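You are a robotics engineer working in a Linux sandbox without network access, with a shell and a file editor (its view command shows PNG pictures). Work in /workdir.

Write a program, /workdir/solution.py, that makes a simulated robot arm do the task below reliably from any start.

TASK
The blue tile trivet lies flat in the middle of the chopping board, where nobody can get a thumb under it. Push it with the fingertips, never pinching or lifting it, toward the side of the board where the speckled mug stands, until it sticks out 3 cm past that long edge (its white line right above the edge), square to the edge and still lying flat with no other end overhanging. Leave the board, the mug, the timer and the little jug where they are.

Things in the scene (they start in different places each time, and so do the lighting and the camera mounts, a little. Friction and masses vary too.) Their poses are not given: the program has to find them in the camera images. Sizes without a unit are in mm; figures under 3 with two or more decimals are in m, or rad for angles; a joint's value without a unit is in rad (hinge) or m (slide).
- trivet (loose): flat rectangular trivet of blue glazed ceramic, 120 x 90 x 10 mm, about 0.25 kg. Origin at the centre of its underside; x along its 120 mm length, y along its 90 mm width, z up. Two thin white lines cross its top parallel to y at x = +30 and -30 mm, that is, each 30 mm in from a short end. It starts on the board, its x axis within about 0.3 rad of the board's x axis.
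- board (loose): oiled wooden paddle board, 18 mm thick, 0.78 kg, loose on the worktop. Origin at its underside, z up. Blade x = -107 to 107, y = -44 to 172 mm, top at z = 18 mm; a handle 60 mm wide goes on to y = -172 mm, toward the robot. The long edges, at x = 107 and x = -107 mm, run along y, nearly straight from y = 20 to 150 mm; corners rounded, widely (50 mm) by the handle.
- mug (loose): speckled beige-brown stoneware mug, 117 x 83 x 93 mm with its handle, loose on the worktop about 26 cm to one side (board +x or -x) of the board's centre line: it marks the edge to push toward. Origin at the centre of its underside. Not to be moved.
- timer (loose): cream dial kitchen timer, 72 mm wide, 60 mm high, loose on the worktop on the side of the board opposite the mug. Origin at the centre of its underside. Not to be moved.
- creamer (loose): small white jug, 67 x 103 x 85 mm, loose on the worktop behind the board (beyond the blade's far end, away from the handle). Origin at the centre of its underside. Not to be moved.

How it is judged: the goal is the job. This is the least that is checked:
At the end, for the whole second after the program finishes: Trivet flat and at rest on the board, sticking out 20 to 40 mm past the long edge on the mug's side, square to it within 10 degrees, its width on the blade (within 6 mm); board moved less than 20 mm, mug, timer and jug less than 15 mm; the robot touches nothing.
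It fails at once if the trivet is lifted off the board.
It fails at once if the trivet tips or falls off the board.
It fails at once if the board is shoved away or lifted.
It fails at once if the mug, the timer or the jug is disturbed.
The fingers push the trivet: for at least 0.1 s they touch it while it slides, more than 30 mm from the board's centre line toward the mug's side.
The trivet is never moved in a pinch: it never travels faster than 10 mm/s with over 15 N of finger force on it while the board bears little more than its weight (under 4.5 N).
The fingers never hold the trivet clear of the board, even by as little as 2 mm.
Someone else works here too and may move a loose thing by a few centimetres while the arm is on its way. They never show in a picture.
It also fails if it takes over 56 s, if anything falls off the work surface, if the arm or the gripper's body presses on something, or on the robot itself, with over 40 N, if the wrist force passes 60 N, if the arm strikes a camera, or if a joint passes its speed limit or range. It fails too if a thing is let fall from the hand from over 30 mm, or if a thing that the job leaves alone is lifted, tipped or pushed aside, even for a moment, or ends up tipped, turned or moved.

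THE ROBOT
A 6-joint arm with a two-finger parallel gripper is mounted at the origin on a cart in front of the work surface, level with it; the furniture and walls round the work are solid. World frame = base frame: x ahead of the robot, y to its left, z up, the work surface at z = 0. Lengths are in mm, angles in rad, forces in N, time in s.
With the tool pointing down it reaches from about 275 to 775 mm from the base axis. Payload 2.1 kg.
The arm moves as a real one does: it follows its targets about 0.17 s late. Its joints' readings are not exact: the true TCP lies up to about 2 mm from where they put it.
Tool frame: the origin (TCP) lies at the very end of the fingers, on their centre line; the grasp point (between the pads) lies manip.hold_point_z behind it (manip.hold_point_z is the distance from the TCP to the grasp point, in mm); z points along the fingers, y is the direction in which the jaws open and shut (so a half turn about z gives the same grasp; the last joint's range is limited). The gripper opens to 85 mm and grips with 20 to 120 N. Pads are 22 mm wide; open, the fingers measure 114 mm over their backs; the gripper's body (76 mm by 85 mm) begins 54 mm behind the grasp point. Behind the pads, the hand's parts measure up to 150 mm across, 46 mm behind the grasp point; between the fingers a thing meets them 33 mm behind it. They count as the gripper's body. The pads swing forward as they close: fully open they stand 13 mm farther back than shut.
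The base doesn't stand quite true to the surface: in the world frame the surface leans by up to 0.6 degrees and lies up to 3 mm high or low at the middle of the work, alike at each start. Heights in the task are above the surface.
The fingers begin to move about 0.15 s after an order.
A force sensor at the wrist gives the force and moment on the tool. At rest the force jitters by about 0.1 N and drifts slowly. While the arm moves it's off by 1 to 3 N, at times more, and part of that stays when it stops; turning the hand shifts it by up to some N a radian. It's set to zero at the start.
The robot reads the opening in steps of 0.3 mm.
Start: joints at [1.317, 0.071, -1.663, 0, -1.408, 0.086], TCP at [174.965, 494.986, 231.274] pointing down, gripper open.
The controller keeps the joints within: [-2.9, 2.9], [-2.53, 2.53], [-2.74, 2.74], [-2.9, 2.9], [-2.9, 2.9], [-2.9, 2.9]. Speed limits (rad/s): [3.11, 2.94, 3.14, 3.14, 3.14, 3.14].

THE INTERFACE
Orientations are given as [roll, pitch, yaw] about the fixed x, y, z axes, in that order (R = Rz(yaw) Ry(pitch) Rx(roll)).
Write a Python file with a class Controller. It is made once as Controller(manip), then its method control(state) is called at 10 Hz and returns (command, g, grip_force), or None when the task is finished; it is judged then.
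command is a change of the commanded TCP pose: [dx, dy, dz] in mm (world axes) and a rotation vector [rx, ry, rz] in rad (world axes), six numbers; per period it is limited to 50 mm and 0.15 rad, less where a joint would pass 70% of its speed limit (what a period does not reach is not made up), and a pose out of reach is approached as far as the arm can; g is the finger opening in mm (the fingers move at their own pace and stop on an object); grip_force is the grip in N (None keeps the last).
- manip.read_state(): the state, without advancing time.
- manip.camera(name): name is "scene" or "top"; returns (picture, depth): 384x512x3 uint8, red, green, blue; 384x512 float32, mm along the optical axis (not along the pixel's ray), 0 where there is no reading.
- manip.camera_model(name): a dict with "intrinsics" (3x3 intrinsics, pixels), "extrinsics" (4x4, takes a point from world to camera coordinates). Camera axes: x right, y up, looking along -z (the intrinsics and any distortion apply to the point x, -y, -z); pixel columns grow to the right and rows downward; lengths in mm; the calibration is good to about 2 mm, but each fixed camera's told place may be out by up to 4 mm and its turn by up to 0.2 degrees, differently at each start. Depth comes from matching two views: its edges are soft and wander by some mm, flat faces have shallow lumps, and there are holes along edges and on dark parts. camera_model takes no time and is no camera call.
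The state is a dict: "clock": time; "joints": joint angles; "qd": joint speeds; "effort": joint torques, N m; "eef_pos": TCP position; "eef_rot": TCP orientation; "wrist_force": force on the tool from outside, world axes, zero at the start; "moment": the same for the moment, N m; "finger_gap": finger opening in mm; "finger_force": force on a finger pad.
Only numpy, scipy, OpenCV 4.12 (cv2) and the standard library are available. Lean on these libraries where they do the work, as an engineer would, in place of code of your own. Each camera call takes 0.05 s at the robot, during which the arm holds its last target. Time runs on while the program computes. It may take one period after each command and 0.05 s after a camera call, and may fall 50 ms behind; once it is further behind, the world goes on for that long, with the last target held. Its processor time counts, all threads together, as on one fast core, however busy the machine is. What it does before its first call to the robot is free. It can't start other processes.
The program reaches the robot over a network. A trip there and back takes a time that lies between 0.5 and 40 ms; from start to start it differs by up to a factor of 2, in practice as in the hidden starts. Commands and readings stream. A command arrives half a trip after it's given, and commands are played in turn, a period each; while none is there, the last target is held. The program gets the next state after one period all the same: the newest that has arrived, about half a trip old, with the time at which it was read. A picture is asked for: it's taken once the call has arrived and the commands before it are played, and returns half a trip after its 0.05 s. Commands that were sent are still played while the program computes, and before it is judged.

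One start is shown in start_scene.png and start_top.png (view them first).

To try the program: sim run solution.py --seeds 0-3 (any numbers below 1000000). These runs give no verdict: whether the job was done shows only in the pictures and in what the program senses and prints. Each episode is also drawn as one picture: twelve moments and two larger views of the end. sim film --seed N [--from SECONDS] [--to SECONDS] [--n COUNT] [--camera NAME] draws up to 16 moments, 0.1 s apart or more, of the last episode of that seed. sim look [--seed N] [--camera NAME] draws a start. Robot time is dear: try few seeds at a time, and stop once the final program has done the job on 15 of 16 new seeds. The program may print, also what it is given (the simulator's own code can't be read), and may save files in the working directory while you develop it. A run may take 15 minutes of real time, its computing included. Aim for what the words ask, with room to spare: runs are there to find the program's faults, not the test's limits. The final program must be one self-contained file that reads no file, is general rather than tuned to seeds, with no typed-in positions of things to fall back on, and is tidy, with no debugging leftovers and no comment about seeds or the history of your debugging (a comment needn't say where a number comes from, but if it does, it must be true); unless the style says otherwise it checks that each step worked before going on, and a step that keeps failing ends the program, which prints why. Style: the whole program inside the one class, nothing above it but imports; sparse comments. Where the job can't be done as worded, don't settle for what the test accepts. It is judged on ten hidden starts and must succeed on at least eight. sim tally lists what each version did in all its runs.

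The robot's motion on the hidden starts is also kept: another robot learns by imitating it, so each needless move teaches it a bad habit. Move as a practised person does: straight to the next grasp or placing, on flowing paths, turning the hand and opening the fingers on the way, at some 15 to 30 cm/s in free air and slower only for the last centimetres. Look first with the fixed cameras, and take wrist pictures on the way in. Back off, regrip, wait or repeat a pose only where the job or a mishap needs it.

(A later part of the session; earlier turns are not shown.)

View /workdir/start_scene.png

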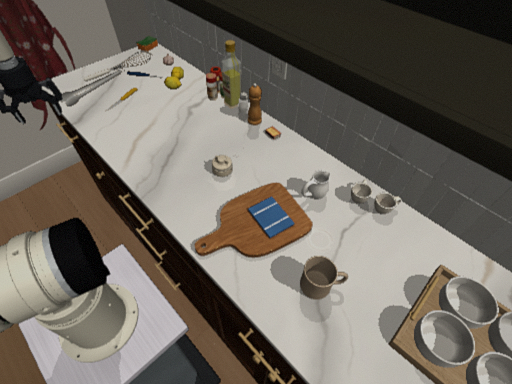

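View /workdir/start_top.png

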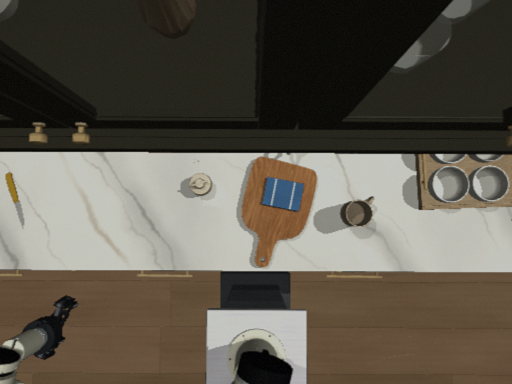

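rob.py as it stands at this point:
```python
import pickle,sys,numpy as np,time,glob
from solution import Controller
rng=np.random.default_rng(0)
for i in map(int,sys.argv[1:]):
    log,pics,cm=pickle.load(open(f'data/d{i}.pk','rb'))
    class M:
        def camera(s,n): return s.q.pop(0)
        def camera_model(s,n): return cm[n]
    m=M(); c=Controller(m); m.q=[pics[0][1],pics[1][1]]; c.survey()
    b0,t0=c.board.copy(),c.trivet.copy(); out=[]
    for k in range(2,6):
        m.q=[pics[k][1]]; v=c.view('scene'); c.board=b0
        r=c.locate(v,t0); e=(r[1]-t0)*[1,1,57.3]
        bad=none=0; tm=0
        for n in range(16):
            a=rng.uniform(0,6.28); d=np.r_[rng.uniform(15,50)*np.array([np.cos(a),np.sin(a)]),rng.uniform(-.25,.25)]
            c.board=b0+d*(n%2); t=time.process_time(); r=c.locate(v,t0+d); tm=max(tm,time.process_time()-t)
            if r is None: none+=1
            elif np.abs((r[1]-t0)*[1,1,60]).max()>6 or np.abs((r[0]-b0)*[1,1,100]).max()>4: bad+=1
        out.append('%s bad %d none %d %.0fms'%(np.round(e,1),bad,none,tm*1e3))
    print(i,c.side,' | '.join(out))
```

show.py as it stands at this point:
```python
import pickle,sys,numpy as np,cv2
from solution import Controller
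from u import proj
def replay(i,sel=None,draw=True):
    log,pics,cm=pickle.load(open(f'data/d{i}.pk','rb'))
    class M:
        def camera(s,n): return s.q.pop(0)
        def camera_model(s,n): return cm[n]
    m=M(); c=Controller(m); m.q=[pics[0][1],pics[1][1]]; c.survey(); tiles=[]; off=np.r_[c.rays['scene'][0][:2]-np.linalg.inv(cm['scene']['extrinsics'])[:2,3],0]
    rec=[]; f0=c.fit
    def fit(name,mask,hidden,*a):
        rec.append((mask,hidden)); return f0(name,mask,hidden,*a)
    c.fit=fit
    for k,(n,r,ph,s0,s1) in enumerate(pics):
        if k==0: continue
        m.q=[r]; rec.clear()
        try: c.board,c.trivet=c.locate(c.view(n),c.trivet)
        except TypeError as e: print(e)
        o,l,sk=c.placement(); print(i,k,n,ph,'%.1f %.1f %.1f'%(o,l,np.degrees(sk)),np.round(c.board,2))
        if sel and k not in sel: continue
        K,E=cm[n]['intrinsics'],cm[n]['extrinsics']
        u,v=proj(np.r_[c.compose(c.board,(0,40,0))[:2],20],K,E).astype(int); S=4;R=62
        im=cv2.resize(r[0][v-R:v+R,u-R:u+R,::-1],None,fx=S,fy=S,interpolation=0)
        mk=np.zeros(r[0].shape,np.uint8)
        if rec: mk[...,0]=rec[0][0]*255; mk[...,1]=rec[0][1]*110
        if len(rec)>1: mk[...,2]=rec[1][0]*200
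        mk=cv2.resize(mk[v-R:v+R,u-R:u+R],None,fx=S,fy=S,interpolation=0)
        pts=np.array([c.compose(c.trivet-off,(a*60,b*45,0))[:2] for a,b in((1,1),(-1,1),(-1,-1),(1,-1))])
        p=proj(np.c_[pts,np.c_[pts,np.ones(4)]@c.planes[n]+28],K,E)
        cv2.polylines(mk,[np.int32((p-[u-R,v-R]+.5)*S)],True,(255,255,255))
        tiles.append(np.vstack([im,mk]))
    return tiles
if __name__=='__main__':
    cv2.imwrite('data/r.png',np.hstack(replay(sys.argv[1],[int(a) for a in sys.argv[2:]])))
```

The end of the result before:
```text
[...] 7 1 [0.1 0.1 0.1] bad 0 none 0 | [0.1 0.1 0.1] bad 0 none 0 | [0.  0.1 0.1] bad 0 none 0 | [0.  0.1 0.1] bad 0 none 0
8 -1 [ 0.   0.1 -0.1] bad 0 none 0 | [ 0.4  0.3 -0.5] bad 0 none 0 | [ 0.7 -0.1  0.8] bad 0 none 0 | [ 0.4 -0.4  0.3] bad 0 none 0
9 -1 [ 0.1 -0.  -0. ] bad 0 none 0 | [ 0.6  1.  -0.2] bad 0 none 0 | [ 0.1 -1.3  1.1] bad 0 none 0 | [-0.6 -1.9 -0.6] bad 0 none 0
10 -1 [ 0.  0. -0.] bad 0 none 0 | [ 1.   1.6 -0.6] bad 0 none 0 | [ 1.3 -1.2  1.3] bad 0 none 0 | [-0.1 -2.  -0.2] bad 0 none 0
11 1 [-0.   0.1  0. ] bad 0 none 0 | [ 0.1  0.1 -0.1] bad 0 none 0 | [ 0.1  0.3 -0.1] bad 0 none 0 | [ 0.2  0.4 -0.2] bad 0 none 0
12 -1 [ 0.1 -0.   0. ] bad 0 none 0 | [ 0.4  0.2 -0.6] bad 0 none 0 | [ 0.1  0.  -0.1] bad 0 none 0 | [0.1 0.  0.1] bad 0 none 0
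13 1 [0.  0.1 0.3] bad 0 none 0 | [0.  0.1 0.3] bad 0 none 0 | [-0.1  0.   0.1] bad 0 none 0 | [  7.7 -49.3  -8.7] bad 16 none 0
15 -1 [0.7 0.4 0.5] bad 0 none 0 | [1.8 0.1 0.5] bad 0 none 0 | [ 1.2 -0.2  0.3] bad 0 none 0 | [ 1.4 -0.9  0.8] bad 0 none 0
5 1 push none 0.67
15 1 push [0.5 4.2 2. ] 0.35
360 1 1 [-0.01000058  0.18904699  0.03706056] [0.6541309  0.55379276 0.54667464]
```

```bash
cd /workdir; cat solution.py; awk 'length>100' solution.py
```

```text
import cv2
import numpy as np
from scipy import ndimage
from scipy.integrate import cumulative_trapezoid
from scipy.interpolate import BPoly
from scipy.optimize import least_squares


class Controller:
    """Sets two spread fingertips down behind the trivet and steers it over the board's edge.

    Flat poses are (x, y, yaw), hand poses (x, y, z, yaw); mm, rad, N and s throughout.
    """

    DT = 0.1
    BOARD_TOP, TRIVET_TOP = 18.0, 28.0
    HALF_LENGTH, HALF_WIDTH = 60.0, 45.0
    EDGE, OVERHANG = 107.0, 30.0
    LANE, LANE_PLAY = 85.0, 12.0  # board y that keeps the trivet on the edge's straight part
    BOARD_HALF_OUTLINE = [
        (0, 172), (60, 171.5), (82, 170.5), (91, 168), (98, 161), (103, 148), (105.5, 131),
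        (107, 108), (107.5, 68), (107, 28), (105.5, 3), (101.5, -17), (95, -35), (86, -49),
        (75, -58), (60, -64), (45, -69), (35, -74), (29, -82), (25.5, -94), (24.3, -112),
        (24.5, -137), (23.5, -155), (20, -165), (12, -170.5), (0, -172)]
    MAP_RADIUS = 320

    OPENING = 60.0
    TIP_SETBACK = 5.0  # of the fingertips behind the TCP at that opening
    HALF_PAD = 11.0
    LEAD_IN = 11.0
    HOVER = 13.5
    SKIM = 3.5
    TOUCH_FORCE, BUMP_FORCE = 3.5, 15.0
    ATTEMPTS = 4

    def __init__(self, manip):
        self.manip = manip
        half = np.array(self.BOARD_HALF_OUTLINE)
        self.board_map = self.distance_map(np.vstack([half, half[::-1] * (-1, 1)]))
        corners = np.array([(1, 1), (-1, 1), (-1, -1), (1, -1)])
        self.trivet_map = self.distance_map(corners * (self.HALF_LENGTH, self.HALF_WIDTH))
        self.rays, self.planes = {}, {}
        self.board = self.trivet = self.side = self.state = self.hand = None
        self.speed = 0.0
        self.forces = []
        self.steps = self.run()

    def control(self, state):
        self.state = state
        self.forces = self.forces[-14:] + [np.array(state["wrist_force"])]
        return next(self.steps, None)

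    # The job

    def run(self):
        self.hand = np.r_[self.state["eef_pos"], self.state["eef_rot"][2]]
        for _ in range(self.ATTEMPTS):
            try:
                if self.side is None:
                    self.survey()
                elif self.look(self.trivet) and self.far_enough():
                    break
                yield from self.approach()
                yield from self.touch_down()
                yield from self.push()
                yield from self.withdraw(15.0, 45.0)
                break
            except RuntimeError as error:
                print(f"At {self.state['clock']:.1f} s: {error}")
                if self.side is not None:
                    yield from self.withdraw(30.0, 35.0)
        else:
            print(f"Stopped: {self.ATTEMPTS} attempts failed, for the reasons above")
            return
        self.report()

    def approach(self):
        """One low arc, which keeps the wrist under the wall cabinet, re-aimed on the way."""
        for look_at in (250.0, 70.0, 0.0):
            spot = self.landing()
            if np.linalg.norm((spot - self.hand)[:3]) < look_at:
                continue
            distance = np.linalg.norm((spot - self.hand)[:2])
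            above = spot + (0, 0, min(2.7 * np.sqrt(distance), 65.0), 0)
            yield from self.follow(self.curve(above, spot), 280.0, 400.0, 15.0, look_at)
            self.watch()
        if not self.lined_up():
            raise RuntimeError("the trivet is no longer in front of the fingers")

    def touch_down(self):
        """Feels for the board where it lies under a fingertip, then skims just above it."""
        expected = self.board_level(self.hand)
        level = expected + 1.0
        floor = expected - 7.0 if self.over_board() else level + self.SKIM
        rest = np.median(self.forces, axis=0)[2]
        while self.hand[2] > floor:
            if self.forces[-1][2] - rest > self.TOUCH_FORCE:
                level = self.state["eef_pos"][2]
                break
            speed = 15.0 if self.hand[2] > expected + 4.0 else 9.0
            yield self.command(self.at_height(max(self.hand[2] - speed * self.DT, floor)))
        self.speed = 0.0
        yield self.command(self.at_height(level + self.SKIM))
        self.watch()
        if level > expected + 6.0 or not self.lined_up():
            raise RuntimeError("the fingertips did not land behind the trivet")
        yield self.command(self.hand)

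    def push(self):
        """Aims a little short, then finishes by where the trivet is seen on the fingertips."""
        reach = self.HALF_LENGTH + self.HALF_PAD
        start = self.trivet
        grip = np.array([-reach - 4.0, self.relative(start, self.hand[[0, 1, 3]])[1], 0.0])
        long_way = self.OVERHANG - self.placement()[0] > 45.0
        for look_at in (18.0 if long_way else 0.0, 0.0, 0.0):
            yield from self.follow(self.push_path(start, grip), 65.0, 150.0, 8.0, look_at)
            if not look_at:
                yield from self.settle()
            tcp = self.state["eef_pos"]
            self.trivet = self.ahead_of(tcp, self.state["eef_rot"][2], grip)
            if self.look(self.trivet):
                grip = np.r_[self.relative(self.trivet, tcp)[:2], 0.0]
                if abs(grip[0] + reach) > 10.0 or abs(grip[1]) > 14.0:
                    raise RuntimeError("the trivet slipped from the fingertips")
                if not look_at and self.far_enough():
                    return
            elif not look_at:
                raise RuntimeError("the trivet cannot be made out past the hand")
            start = self.ahead_of(self.hand, self.hand[3], grip)
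        raise RuntimeError("the trivet stays short of its mark")

    def withdraw(self, distance, height):
        back = self.compose(np.r_[self.hand[:2], self.trivet[2]], (-distance, 0.0, 0.0))
        top = self.board_level(back) + height
        if self.hand[2] < top - 1.0:
            low, high = (np.r_[back[:2], z, self.hand[3]] for z in (self.hand[2] + 8.0, top))
            self.speed = 0.0
            yield from self.follow(self.curve(low, high), 180.0, 400.0, 15.0, guarded=False)

    def report(self):
        overhang, lane, skew = self.placement()
        done = abs(overhang - self.OVERHANG) < 7.0 and abs(skew) < 0.12
        print(f"{'Done' if done else 'Failed, off the mark'}: overhang {overhang:.1f} mm, "
              f"skew {np.degrees(skew):.1f} deg, centre at board y = {lane:.0f} mm")

    # Planning

    def goal(self):
        x = self.side * (self.EDGE + self.OVERHANG - self.HALF_LENGTH)
        return self.compose(self.board, (x, self.LANE, 0.0 if self.side > 0 else np.pi))

    def placement(self):
        x, _, skew = self.relative(self.goal(), self.trivet)
        return self.OVERHANG + x, self.relative(self.board, self.trivet)[1], skew

    def far_enough(self):
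        return self.placement()[0] > self.OVERHANG - 3.0

    def ahead_of(self, tcp, yaw, grip):
        """Pose of a trivet that rests squarely against both fingertips."""
        return self.compose(np.r_[tcp[:2], self.nearest_turn(yaw, self.trivet[2])], -grip)

    def board_level(self, place):
        """TCP height at which the fingertips should meet the board."""
        # The cameras' worktop and the nominal z = 0 are about equally uncertain.
        plane = np.mean(list(self.planes.values()), axis=0) / 2
        return plane @ (place[0], place[1], 1.0) + self.BOARD_TOP - self.TIP_SETBACK

    def landing(self):
        behind = self.HALF_LENGTH + self.HALF_PAD + self.LEAD_IN
        spot = self.compose(self.trivet, (-behind, 0.0, 0.0))
        yaw = self.nearest_turn(spot[2], self.hand[3])
        return np.r_[spot[:2], self.board_level(spot) + self.HOVER, yaw]

    def lined_up(self):
        error = self.landing() - self.hand
        return np.linalg.norm(error[:2]) < 7.0 and abs(error[3]) < 0.1

    def over_board(self):
        heading = np.r_[self.hand[:2], self.trivet[2]]
        tips = [self.compose(heading, (self.HALF_PAD, y * self.OPENING, 0.0)) for y in (-0.5, 0.5)]
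        local = np.array([self.relative(self.board, tip)[:2] for tip in tips])
        return self.distance(self.board_map, local).min() < -8.0

    def push_path(self, start, grip):
        """Hand poses that square the trivet up while it slides from start to the goal."""
        goal = self.goal()
        x, y, skew = self.relative(goal, start)
        length = max(-x, 0.5)
        travel = np.linspace(0.0, length, 30)
        turning = max(length - 6.0, 0.6 * length)
        yaw = skew * np.clip(1.0 - travel / turning, 0.0, 1.0)
        side = y + cumulative_trapezoid(np.tan(yaw), travel, initial=0.0)
        crab = (np.clip(side[-1], -self.LANE_PLAY, self.LANE_PLAY) - side[-1]) / length
        # Turning and crabbing both shift the line of force, which must stay between the fingers.
        friction_radius, span = 60.0, 28.0
        shift = friction_radius ** 2 * -skew / turning
        crab = np.clip(crab, *((np.array([-span, span]) - shift) / self.HALF_LENGTH))
        side += np.clip(crab, -0.25, 0.25) * travel
        path = [self.hand]
        lift = self.hand[2] - self.board_level(self.hand)
        for pose in zip(x + travel, side, yaw):
            hand = self.compose(self.compose(goal, pose), grip)
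            path.append(np.r_[hand[:2], self.board_level(hand) + lift,
                              self.nearest_turn(hand[2], self.hand[3])])
        return np.array(path)

    def at_height(self, z):
        return np.r_[self.hand[:2], z, self.hand[3]]

    def curve(self, *points):
        controls = np.array([self.hand, *points])
        return BPoly(controls[:, None], [0, 1])(np.linspace(0, 1, 80))

    # Motion

    def command(self, pose):
        step, self.hand = pose - self.hand, pose
        return np.r_[step[:3], 0.0, 0.0, step[3]], self.OPENING, None

    def follow(self, path, top_speed, acceleration, end_speed, leave=0.0, guarded=True):
        """Runs along the path, handing back at full flow once only `leave` of it is left."""
        pieces = np.linalg.norm(np.diff(path, axis=0) * (1, 1, 1, 60), axis=1)
        along = np.r_[0.0, np.cumsum(pieces)]
        done, gain = 0.0, acceleration * self.DT
        while along[-1] - done > leave + 1e-3:
            force = np.linalg.norm(self.forces[-1] - np.median(self.forces, axis=0))
            if guarded and force > self.BUMP_FORCE:
                raise RuntimeError(f"the hand met a force of {force:.0f} N")
            braking = np.sqrt(end_speed ** 2 + 2 * acceleration * (along[-1] - done)) - gain / 2
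            self.speed = min(top_speed, self.speed + gain, max(braking, end_speed))
            done = min(done + self.speed * self.DT, along[-1])
            yield self.command(np.array([np.interp(done, along, axis) for axis in path.T]))

    def settle(self):
        self.speed = 0.0
        for _ in range(5):
            if np.linalg.norm(self.state["eef_pos"] - self.hand[:3]) < 1.5:
                return
            yield self.command(self.hand)

    # Seeing

    def survey(self):
        top, scene = self.view("top"), self.view("scene")
        found, second = self.locate(scene), self.locate(top)
        if found is None:
            raise RuntimeError("the board and the trivet cannot be made out")
        self.board, self.trivet = found
        self.side = self.mug_side(scene)
        self.trivet[2] = self.nearest_turn(self.trivet[2], self.goal()[2])
        if second is not None:
            # The two cameras are out in different ways, so their mean is nearer the truth.
            offset = (second[1] - self.trivet)[:2] / 2
            for place in (self.rays["scene"][0], self.board, self.trivet):
                place[:2] += offset

    def look(self, expected):
        found = self.locate(self.view("scene"), expected)
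        if found is not None:
            self.board, self.trivet = found
        return found is not None

    def watch(self):
        """Keeps the earlier, less hidden sighting unless something has really been moved."""
        earlier = self.board, self.trivet
        self.look(self.trivet)
        change = np.array([self.board, self.trivet]) - earlier
        if np.hypot(change[:, 0], change[:, 1]).max() < 5.0 and np.abs(change[:, 2]).max() < 0.09:
            self.board, self.trivet = earlier

    def view(self, name):
        picture, depth = self.manip.camera(name)
        if name not in self.rays:
            model = self.manip.camera_model(name)
            to_world = np.linalg.inv(model["extrinsics"])
            unproject = to_world[:3, :3] * (1, -1, -1) @ np.linalg.inv(model["intrinsics"])
            rows, columns = np.indices(depth.shape)
            rays = np.dstack([columns, rows, np.ones_like(rows)]) @ unproject.T
            self.rays[name] = to_world[:3, 3], unproject, rays.astype(np.float32)
        origin, _, rays = self.rays[name]
        points = rays * np.where(depth > 0, depth, np.nan)[..., None] + origin.astype(np.float32)
        if name not in self.planes:
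            self.planes[name] = self.fit_worktop(points[::3, ::3].reshape(-1, 3))
        plane = self.planes[name].astype(np.float32)
        height = points[..., 2] - points[..., 0] * plane[0] - points[..., 1] * plane[1] - plane[2]
        return name, picture.astype(np.float32), points[..., :2], height

    @staticmethod
    def fit_worktop(points):
        points = points[(points[:, 0] > 275) & (np.hypot(points[:, 0], points[:, 1]) < 775)]
        terms = np.c_[points[:, :2], np.ones(len(points))]
        plane = np.zeros(3)
        for band in (12.0, 7.0, 6.0):
            near = np.abs(terms @ plane - points[:, 2]) < band
            if near.sum() < 200:
                raise RuntimeError("the worktop is not in view")
            plane = np.linalg.lstsq(terms[near], points[near, 2], rcond=None)[0]
        return plane

    def locate(self, view, expected=None):
        """Poses of board and trivet, or None if the picture does not settle them."""
        name, picture, xy, height = view
        red, green, blue = cv2.split(picture)
        brightness = red + green + blue
        bare = np.abs(height) < 4.0
        white = np.median(picture[bare][::7], axis=0)
        tint = red - blue - brightness * (white[0] - white[2]) / white.sum()
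        warmth = tint / (brightness + 0.2 * white.sum())
        near = ~(height > 45.0) & ~(height < -12.0)
        cold = (warmth < -0.035) & near & ~(height < 10.0)
        tile = cv2.morphologyEx(np.uint8(self.trimmed(cold, -tint)), cv2.MORPH_CLOSE,
                                np.ones((5, 5)))  # bridges the white lines
        tile = self.regions(self.solid(tile), height, self.TRIVET_TOP)
        seen = xy[tile & (height > 0)]
        if len(seen) < 25:
            return None
        centre = np.median(seen, axis=0)
        around = ~(np.hypot(xy[..., 0] - centre[0], xy[..., 1] - centre[1]) > 300.0)
        wood = self.regions((warmth > 0.075) & near & around, height, self.BOARD_TOP)
        black = (brightness < 0.22 * white.sum()) & ~tile & ~wood
        clear = ~self.grown((height > 45.0) | self.solid(black), 5)
        beside_tile = clear & self.grown(wood | (height < 15.0), 5)
        beside_board = clear & self.grown(height < 10.0, 7) & ~self.grown(tile, 5)

        if expected is None:
            _, sides, angle = cv2.minAreaRect(seen)
            yaw = np.radians(angle + (90 if sides[0] < sides[1] else 0))
            guesses = [np.r_[centre, yaw]]
        else:
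            guesses = [expected, np.r_[centre, expected[2]]]
        trivet = self.fit(name, tile, beside_tile, self.trivet_map,
                          (self.BOARD_TOP, self.TRIVET_TOP), guesses)
        if trivet is None:
            return None
        # The board lies roughly square under the trivet, its handle toward the robot.
        under = np.r_[trivet[:2], self.nearest_turn(trivet[2], -np.pi / 2)]
        guess = self.compose(under, (0.0, -64.0, 0.0)) if expected is None else self.board
        board = self.fit(name, wood, beside_board, self.board_map,
                         (2.0, self.BOARD_TOP - 2.0), [guess])
        return None if board is None else (board, trivet)

    def trimmed(self, mask, signal):
        """Moves the mask's blurred border to where the signal is halfway between in and out."""
        core, rim = ~self.grown(~mask, 3), self.grown(mask, 3)
        inside, outside = (
            cv2.blur(signal * part, (7, 7)) / (cv2.blur(np.float32(part), (7, 7)) + 1e-6)
            for part in (mask, ~rim))
        return core | (rim & (signal > (inside + outside) / 2))

    @staticmethod
    def grown(mask, size):
        return cv2.dilate(np.uint8(mask), np.ones((size, size))) > 0

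    @staticmethod
    def solid(mask):
        return cv2.morphologyEx(np.uint8(mask), cv2.MORPH_OPEN, np.ones((3, 3))) > 0

    @staticmethod
    def regions(mask, height, level):
        """The sizeable patches of the mask that lie at about the given height."""
        _, labels, stats, _ = cv2.connectedComponentsWithStats(np.uint8(mask))
        keep = np.zeros(len(stats), bool)
        for label in np.flatnonzero(stats[1:, cv2.CC_STAT_AREA] >= 25) + 1:
            keep[label] = np.mean(np.abs(height[labels == label] - level) < 7.0) > 0.5
        return keep[labels]

    def fit(self, name, mask, trusted, distances, levels, guesses):
        """Fits a slab's silhouette to the mask's border; untrusted parts need only lie inside."""
        pixels = np.vstack([np.argwhere(mask[1:] != mask[:-1]) + (0.5, 0.0),
                            np.argwhere(mask[:, 1:] != mask[:, :-1]) + (0.0, 0.5)])
        free = trusted[tuple(pixels.astype(int).T)]
        if free.sum() < 20:
            return None
        origin, unproject, _ = self.rays[name]
        rays = np.c_[pixels[:, ::-1], np.ones(len(pixels))] @ unproject.T
        normal = np.r_[-self.planes[name][:2], 1.0]
        depths = [(z + self.planes[name][2] - origin @ normal) / (rays @ normal) for z in levels]
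        border = origin[:2] + np.array(depths)[..., None] * rays[:, :2]

        def residuals(pose):
            local = (border - pose[:2]) @ self.rotation(pose[2])
            gap = self.distance(distances, local).min(axis=0)
            # A weak pull toward the first guess holds whatever the picture leaves open.
            pull = np.tile((pose - guesses[0]) * (0.5, 0.5, 30.0), 3)
            return np.r_[np.where(free, gap, np.maximum(gap, 0.0)), pull]

        def solve(pose, loss):
            return least_squares(residuals, pose, loss=loss, f_scale=2.0, x_scale=(1, 1, 0.015),
                                 ftol=1e-3, max_nfev=25)

        rough = min((solve(guess, "soft_l1") for guess in guesses), key=lambda r: r.cost)
        fine = solve(rough.x, "cauchy")
        matched = np.abs(fine.fun[:len(free)][free]) < 3.5
        return fine.x if matched.mean() > 0.6 else None

    def mug_side(self, view):
        """The mug is the taller of the two things that flank the board."""
        _, _, xy, height = view
        raised = (height > 35.0) & (height < 120.0)
        local = (xy[raised] - self.board[:2]) @ self.rotation(self.board[2])
        tops = {}
        for side in (1, -1):
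            flank = (np.abs(local[:, 0] - side * 260) < 90) & (np.abs(local[:, 1] - 64) < 130)
            tops[side] = np.percentile(height[raised][flank], 90) if flank.sum() > 40 else 0.0
        side = max(tops, key=tops.get)
        if tops[side] < 70.0 or tops[side] - tops[-side] < 10.0:
            raise RuntimeError("cannot tell on which side the mug stands")
        return side

    # Geometry

    def distance_map(self, outline):
        """Signed distance to the outline, on a 1 mm grid centred on its origin."""
        scale, size = 4, 2 * self.MAP_RADIUS
        inside = np.zeros((size * scale, size * scale), np.uint8)
        cv2.fillPoly(inside, [np.int32(np.round((outline + self.MAP_RADIUS) * scale))], 1)
        outer, inner = (cv2.distanceTransform(m, cv2.DIST_L2, cv2.DIST_MASK_PRECISE)
                        for m in (1 - inside, inside))
        return np.float64(outer - np.maximum(inner - 1, 0))[::scale, ::scale] / scale

    def distance(self, distances, points):
        x, y = np.moveaxis(points + self.MAP_RADIUS, -1, 0)
        return ndimage.map_coordinates(distances, [y, x], order=1, mode="nearest")

    @staticmethod
    def rotation(yaw):
        return np.array([[np.cos(yaw), -np.sin(yaw)], [np.sin(yaw), np.cos(yaw)]])

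    @staticmethod
    def nearest_turn(yaw, reference):
        """The yaw, give or take half turns, that lies nearest the reference."""
        return reference + (yaw - reference + np.pi / 2) % np.pi - np.pi / 2

    def compose(self, frame, pose):
        return np.r_[frame[:2] + self.rotation(frame[2]) @ pose[:2], frame[2] + pose[2]]

    def relative(self, frame, pose):
        return np.r_[(pose[:2] - frame[:2]) @ self.rotation(frame[2]), pose[2] - frame[2]]
```

```bash
cd /workdir; python3 - <<'E'
s=open('solution.py').read()
i=s.index("        seen = xy[tile & (height > 0)]"); j=s.index("        black = (")
s=s[:i]+'''        if not tile.any():
            return None
        focus = np.nanmedian(xy[tile], axis=0) if expected is None else expected
        away = np.hypot(xy[..., 0] - focus[0], xy[..., 1] - focus[1])
        tile &= ~(away > 150.0)
        seen = xy[tile & (height > 0)]
        if len(seen) < 25:
            return None
        centre = np.median(seen, axis=0)
        wood = self.regions((warmth > 0.075) & near & ~(away > 300.0), height, self.BOARD_TOP)
'''+s[j:]
s=s.replace("side = y + cumul","across = y + cumul").replace("np.clip(side[-1], -self.LANE_PLAY, self.LANE_PLAY) - side[-1]","np.clip(across[-1], -self.LANE_PLAY, self.LANE_PLAY) - across[-1]").replace("side += np.clip","across += np.clip").replace("zip(x + travel, side, yaw)","zip(x + travel, across, yaw)")
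s=s.replace("        name, picture, xy, height = view\n","        name, picture, xy, height = view  # height is NaN where depth has a hole\n")
open('solution.py','w').write(s)
E
python3 haze.py && python3 rob.py 3 9 10 15 | sed 's/ [0-9]*ms//g' && sim run solution.py --seeds 100-107
```

```text
5 1 push none 0.67
15 1 push [0.5 4.2 2. ] 0.35
360 1 1 [-0.00868942  0.19005281  0.03901482] [0.65348055 0.5543443  0.54658507]
3 -1 [0.1 0.1 0. ] bad 0 none 0 | [ 0.7  1.5 -0.3] bad 0 none 0 | [ 1.4 -0.7  2.2] bad 0 none 0 | [ 1.1 -0.8  1.9] bad 0 none 0
9 -1 [ 0.1 -0.  -0. ] bad 0 none 0 | [ 0.6  1.  -0.2] bad 0 none 0 | [ 0.1 -1.3  1.1] bad 0 none 0 | [-0.6 -1.9 -0.6] bad 0 none 0
10 -1 [ 0.  0. -0.] bad 0 none 0 | [ 1.   1.6 -0.6] bad 0 none 0 | [ 1.3 -1.2  1.3] bad 0 none 0 | [-0.1 -2.  -0.2] bad 0 none 0
15 -1 [0.7 0.4 0.5] bad 0 none 0 | [1.8 0.1 0.5] bad 0 none 0 | [ 1.2 -0.2  0.3] bad 0 none 0 | [ 1.4 -0.9  0.8] bad 0 none 0
seed 100: ran (8.17 s, 0.07 s of it while the program computed)
  peaks (forces smoothed over 0.04 s; joint_speed as a share of its limit): {'wrist_N': 17.0, 'joint_speed': 0.23}
  printed:
    Done: overhang 30.1 mm, skew -0.1 deg, centre at board y = 74 mm
seed 101: ran (8.67 s, 0.06 s of it while the program computed)
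  peaks (forces smoothed over 0.04 s; joint_speed as a share of its limit): {'wrist_N': 17.01, 'joint_speed': 0.23}
  printed:
    Done: overhang 30.7 mm, skew -0.0 deg, centre at board y = 73 mm
seed 102: ran (8.57 s, 0.07 s of it while the program computed)
  peaks (forces smoothed over 0.04 s; joint_speed as a share of its limit): {'wrist_N': 18.08, 'joint_speed': 0.23}
  printed:
    Done: overhang 30.0 mm, skew 0.1 deg, centre at board y = 74 mm
seed 103: ran (8.98 s, 0.07 s of it while the program computed)
  peaks (forces smoothed over 0.04 s; joint_speed as a share of its limit): {'wrist_N': 15.8, 'joint_speed': 0.29}
  printed:
    Done: overhang 29.8 mm, skew 0.6 deg, centre at board y = 65 mm
seed 104: ran (8.57 s, 0.06 s of it while the program computed)
  peaks (forces smoothed over 0.04 s; joint_speed as a share of its limit): {'wrist_N': 19.27, 'joint_speed': 0.22}
  printed:
    Done: overhang 29.4 mm, skew 2.4 deg, centre at board y = 72 mm
seed 105: ran (8.87 s, 0.06 s of it while the program computed)
  peaks (forces smoothed over 0.04 s; joint_speed as a share of its limit): {'wrist_N': 23.23, 'joint_speed': 0.25}
  printed:
    Done: overhang 30.0 mm, skew 0.3 deg, centre at board y = 65 mm
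seed 106: ran (9.57 s, 0.06 s of it while the program computed)
  peaks (forces smoothed over 0.04 s; joint_speed as a share of its limit): {'wrist_N': 19.25, 'joint_speed': 0.24}
  printed:
    Done: overhang 29.6 mm, skew 0.8 deg, centre at board y = 72 mm
seed 107: ran (8.47 s, 0.06 s of it while the program computed)
  peaks (forces smoothed over 0.04 s; joint_speed as a share of its limit): {'wrist_N': 17.32, 'joint_speed': 0.31}
  printed:
    Done: overhang 28.4 mm, skew 0.6 deg, centre at board y = 73 mm
seed 100 drawn, picture: /workdir/pics/film_33_100.png
seed 101 drawn, picture: /workdir/pics/film_33_101.png
seed 102 drawn, picture: /workdir/pics/film_33_102.png
seed 103 drawn, picture: /workdir/pics/film_33_103.png
seed 104 drawn, picture: /workdir/pics/film_33_104.png
seed 105 drawn, picture: /workdir/pics/film_33_105.png
seed 106 drawn, picture: /workdir/pics/film_33_106.png
seed 107 drawn, picture: /workdir/pics/film_33_107.png
8 run
```

```bash
cd /workdir; sim run solution.py --seeds 108-115; sim tally | tail -3; python3 - <<'E'
import cv2,glob,numpy as np
T=[]
for s in range(100,116):
    im=cv2.imread(sorted(glob.glob(f'pics/film_*_{s}.png'))[-1])
    a=cv2.resize(im[675+150:675+380,600+190:600+450],None,fx=1.7,fy=1.7,interpolation=cv2.INTER_CUBIC)
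    cv2.putText(a,str(s),(5,380),0,.8,(0,0,255),2); T.append(a)
cv2.imwrite('data/r.png',np.vstack([np.hstack(T[i:i+4]) for i in range(0,16,4)]))
E
```

View /workdir/data/r.png

```text
seed 108: ran (8.79 s, 0.08 s of it while the program computed)
  peaks (forces smoothed over 0.04 s; joint_speed as a share of its limit): {'wrist_N': 17.73, 'joint_speed': 0.27}
  printed:
    Done: overhang 29.7 mm, skew -0.2 deg, centre at board y = 55 mm
seed 109: ran (8.97 s, 0.07 s of it while the program computed)
  peaks (forces smoothed over 0.04 s; joint_speed as a share of its limit): {'wrist_N': 19.99, 'joint_speed': 0.24}
  printed:
    Done: overhang 29.9 mm, skew 0.5 deg, centre at board y = 68 mm
seed 110: ran (8.47 s, 0.06 s of it while the program computed)
  peaks (forces smoothed over 0.04 s; joint_speed as a share of its limit): {'wrist_N': 17.55, 'joint_speed': 0.25}
  printed:
    Done: overhang 32.6 mm, skew 0.0 deg, centre at board y = 73 mm
seed 111: ran (9.27 s, 0.07 s of it while the program computed)
  peaks (forces smoothed over 0.04 s; joint_speed as a share of its limit): {'wrist_N': 14.8, 'joint_speed': 0.3}
  printed:
    Done: overhang 29.2 mm, skew 0.9 deg, centre at board y = 58 mm
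seed 112: ran (8.57 s, 0.07 s of it while the program computed)
  peaks (forces smoothed over 0.04 s; joint_speed as a share of its limit): {'wrist_N': 26.33, 'joint_speed': 0.22}
  printed:
    Done: overhang 30.6 mm, skew 4.8 deg, centre at board y = 71 mm
seed 113: ran (8.87 s, 0.06 s of it while the program computed)
  peaks (forces smoothed over 0.04 s; joint_speed as a share of its limit): {'wrist_N': 17.16, 'joint_speed': 0.25}
  printed:
    Done: overhang 29.4 mm, skew 0.0 deg, centre at board y = 77 mm
seed 114: ran (9.27 s, 0.06 s of it while the program computed)
  peaks (forces smoothed over 0.04 s; joint_speed as a share of its limit): {'wrist_N': 16.16, 'joint_speed': 0.27}
  printed:
    Done: overhang 29.2 mm, skew 0.9 deg, centre at board y = 72 mm
seed 115: ran (8.61 s)
  peaks (forces smoothed over 0.04 s; joint_speed as a share of its limit): {'wrist_N': 15.45, 'joint_speed': 0.26}
  printed:
    Done: overhang 29.9 mm, skew 0.1 deg, centre at board y = 69 mm
seed 108 drawn, picture: /workdir/pics/film_41_108.png
seed 109 drawn, picture: /workdir/pics/film_41_109.png
seed 110 drawn, picture: /workdir/pics/film_41_110.png
seed 111 drawn, picture: /workdir/pics/film_41_111.png
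seed 112 drawn, picture: /workdir/pics/film_41_112.png
seed 113 drawn, picture: /workdir/pics/film_41_113.png
seed 114 drawn, picture: /workdir/pics/film_41_114.png
seed 115 drawn, picture: /workdir/pics/film_41_115.png
8 run
version 9, fb.py: 1 runs, on seeds 11; peak wrist force 14 N, highest fall 0 mm, largest shift of a thing to be left alone 0 mm
version 10, fc.py: 1 runs, on seeds 12; peak wrist force 58 N, highest fall 0 mm, largest shift of a thing to be left alone 0 mm
version 11, solution.py as it stands: 16 runs, on seeds 100-115; peak wrist force 26 N, highest fall 0 mm, largest shift of a thing to be left alone 0 mm
```

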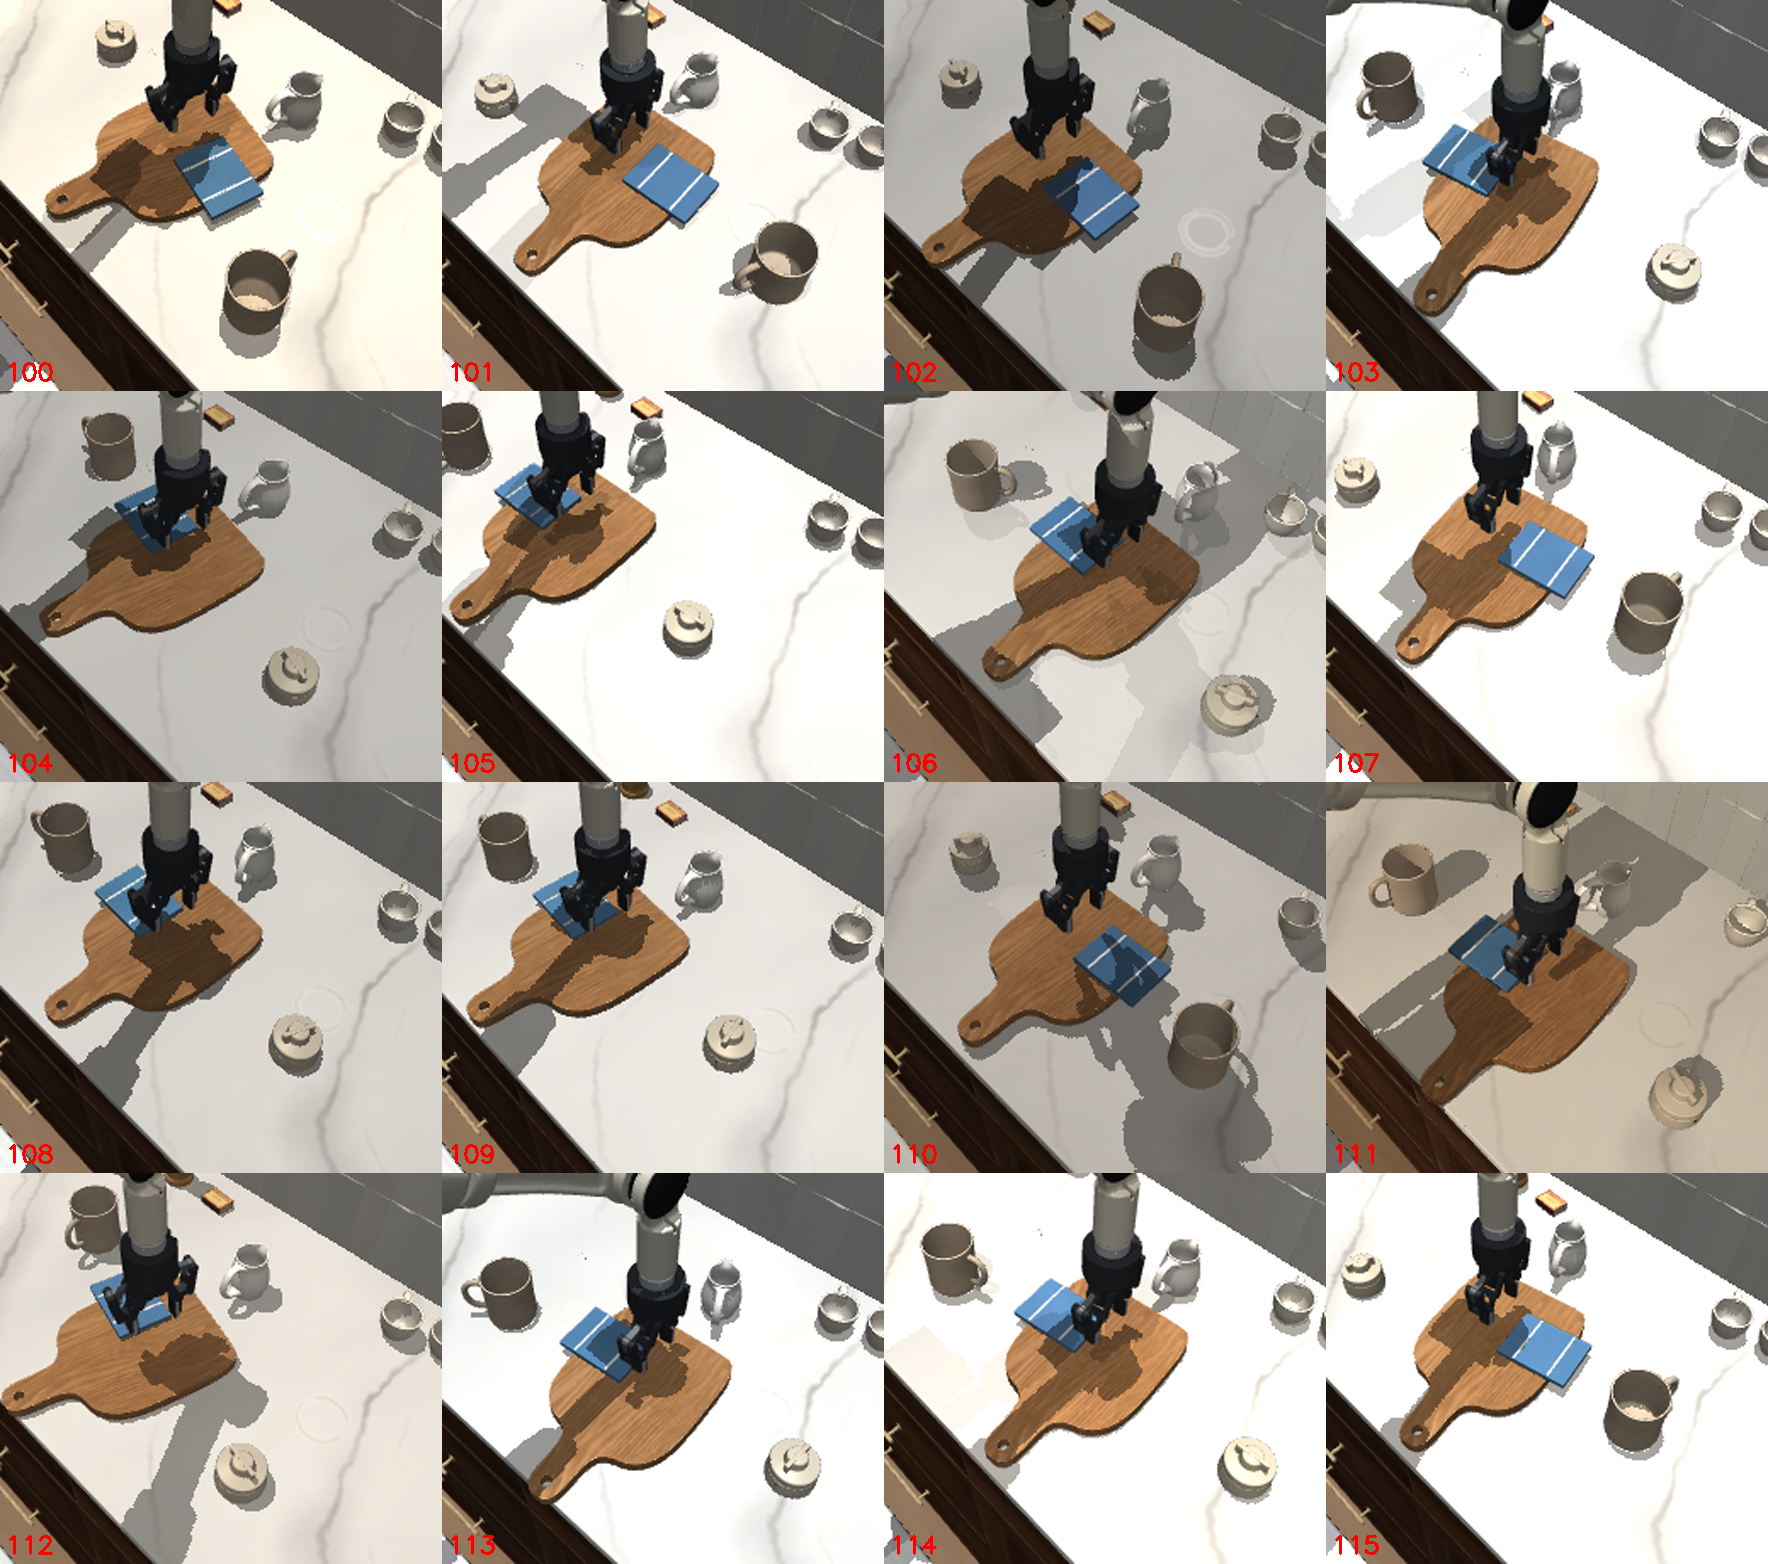

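```bash
cd /workdir; python3 - <<'E'
import cv2,glob,numpy as np
T=[]
for s in range(100,116):
    im=cv2.imread(sorted(glob.glob(f'pics/film_*_{s}.png'))[-1])
    a=im[:225,:300]; b=im[225:450,:300]
    d=np.clip(cv2.absdiff(a,b).astype(int)*3,0,255).astype(np.uint8)
    d=cv2.resize(cv2.addWeighted(d,1,a,.25,0)[60:200,90:240],None,fx=2.6,fy=2.6); cv2.putText(d,str(s),(5,350),0,.8,(0,0,255),2); T.append(d)
cv2.imwrite('data/r.png',np.vstack([np.hstack(T[i:i+4]) for i in range(0,16,4)]))
im=cv2.imread(sorted(glob.glob('pics/film_*_112.png'))[-1])
cv2.imwrite('data/side.png',np.hstack([cv2.resize(im[675+150:675+310,180:360],None,fx=4,fy=4,interpolation=cv2.INTER_CUBIC),cv2.resize(im[675+160:675+320,600+180:600+360],None,fx=4,fy=4,interpolation=cv2.INTER_CUBIC)]))
E
rm -f fa.py fb.py fc.py dev.py grab.py probe.py; sim tally
```

View /workdir/data/r.png

View /workdir/data/side.png

```text
version 1, grab.py: 1 runs, on seeds 0; peak wrist force 0 N, highest fall 0 mm, largest shift of a thing to be left alone 0 mm
version 2, grab.py: 7 runs, on seeds 1-7; peak wrist force 0 N, highest fall 0 mm, largest shift of a thing to be left alone 0 mm
version 3, probe.py: 1 runs, on seeds 0; peak wrist force 0 N, highest fall 0 mm, largest shift of a thing to be left alone 0 mm
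version 4, dev.py: 1 runs, on seeds 0; peak wrist force 21 N, highest fall 0 mm, largest shift of a thing to be left alone 0 mm
version 5, dev.py: 2 runs, on seeds 1,3; peak wrist force 20 N, highest fall 0 mm, largest shift of a thing to be left alone 0 mm
version 6, dev.py: 6 runs, on seeds 4-9; peak wrist force 21 N, highest fall 0 mm, largest shift of a thing to be left alone 0 mm
version 7, dev.py: 4 runs, on seeds 23,52,60,72; peak wrist force 18 N, highest fall 0 mm, largest shift of a thing to be left alone 0 mm
version 8, fa.py: 1 runs, on seeds 10; peak wrist force 1 N, highest fall 0 mm, largest shift of a thing to be left alone 0 mm
version 9, fb.py: 1 runs, on seeds 11; peak wrist force 14 N, highest fall 0 mm, largest shift of a thing to be left alone 0 mm
version 10, fc.py: 1 runs, on seeds 12; peak wrist force 58 N, highest fall 0 mm, largest shift of a thing to be left alone 0 mm
version 11, solution.py as it stands: 16 runs, on seeds 100-115; peak wrist force 26 N, highest fall 0 mm, largest shift of a thing to be left alone 0 mm
```

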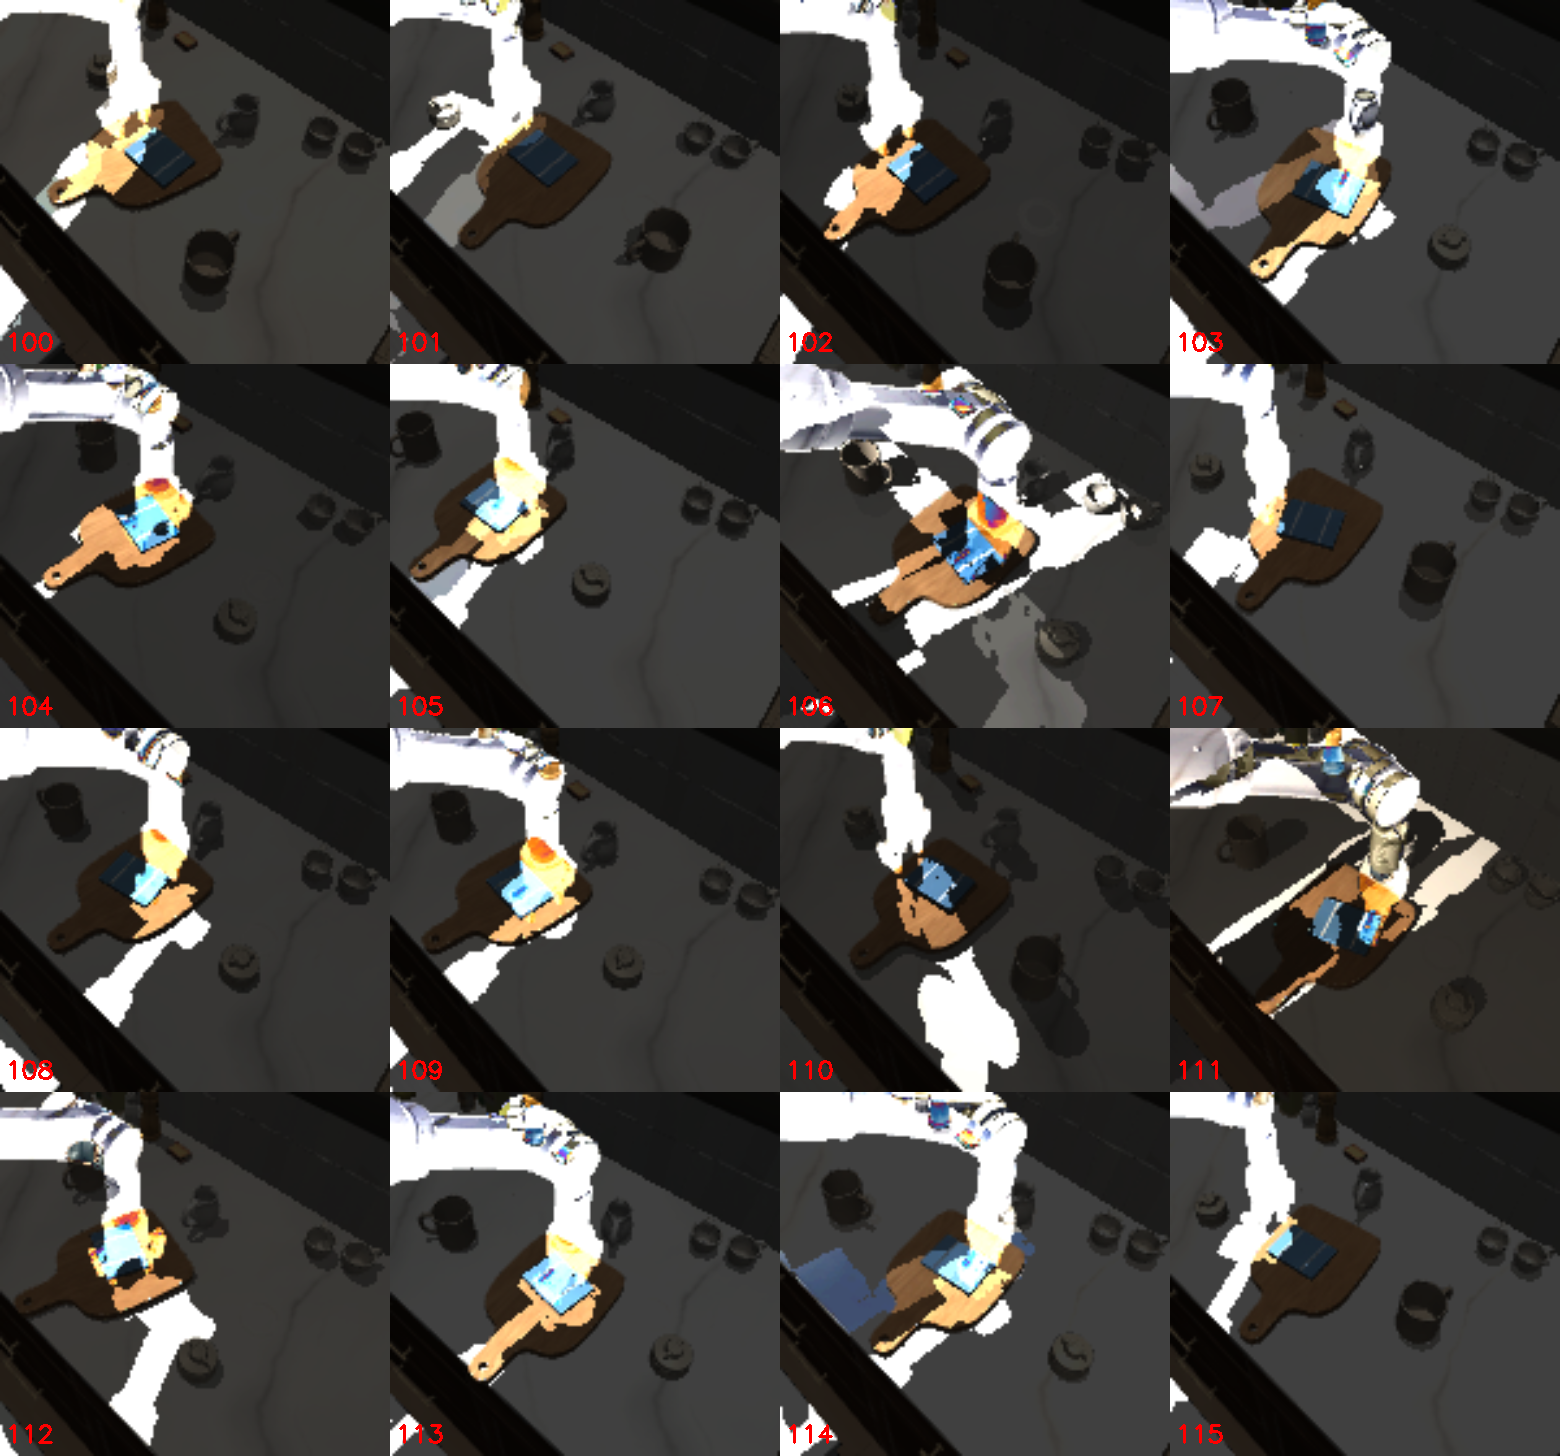

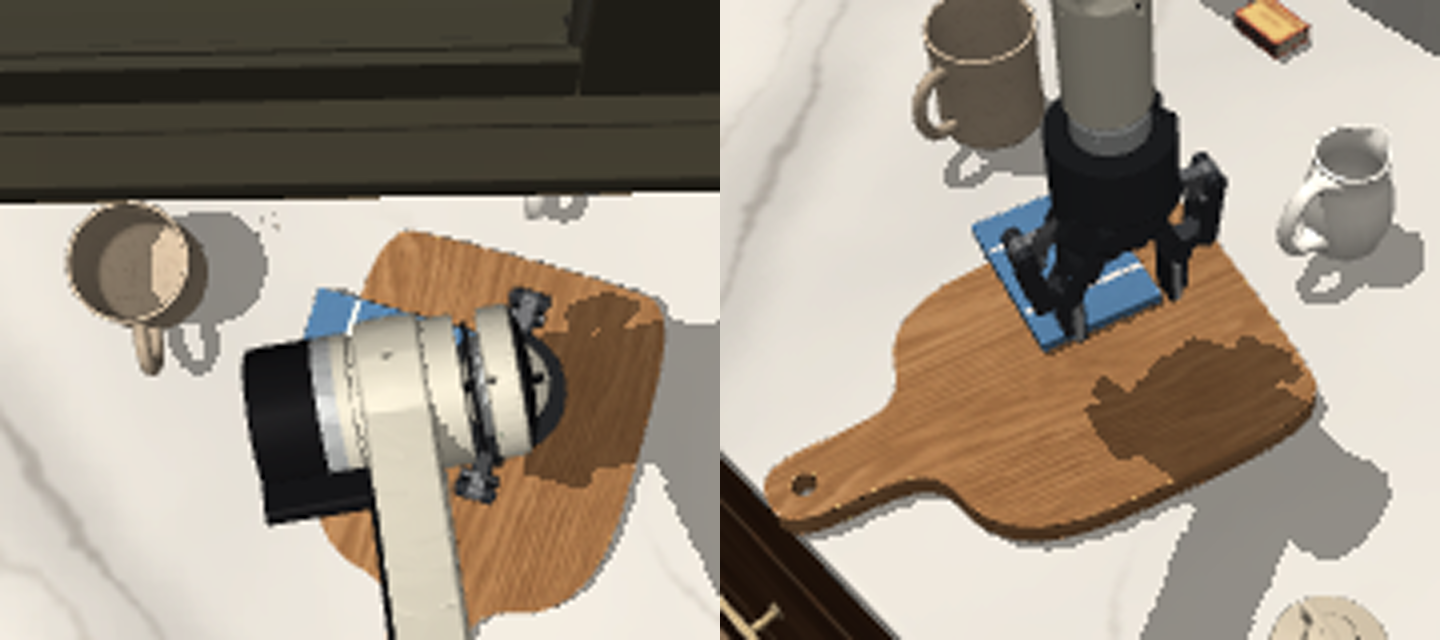

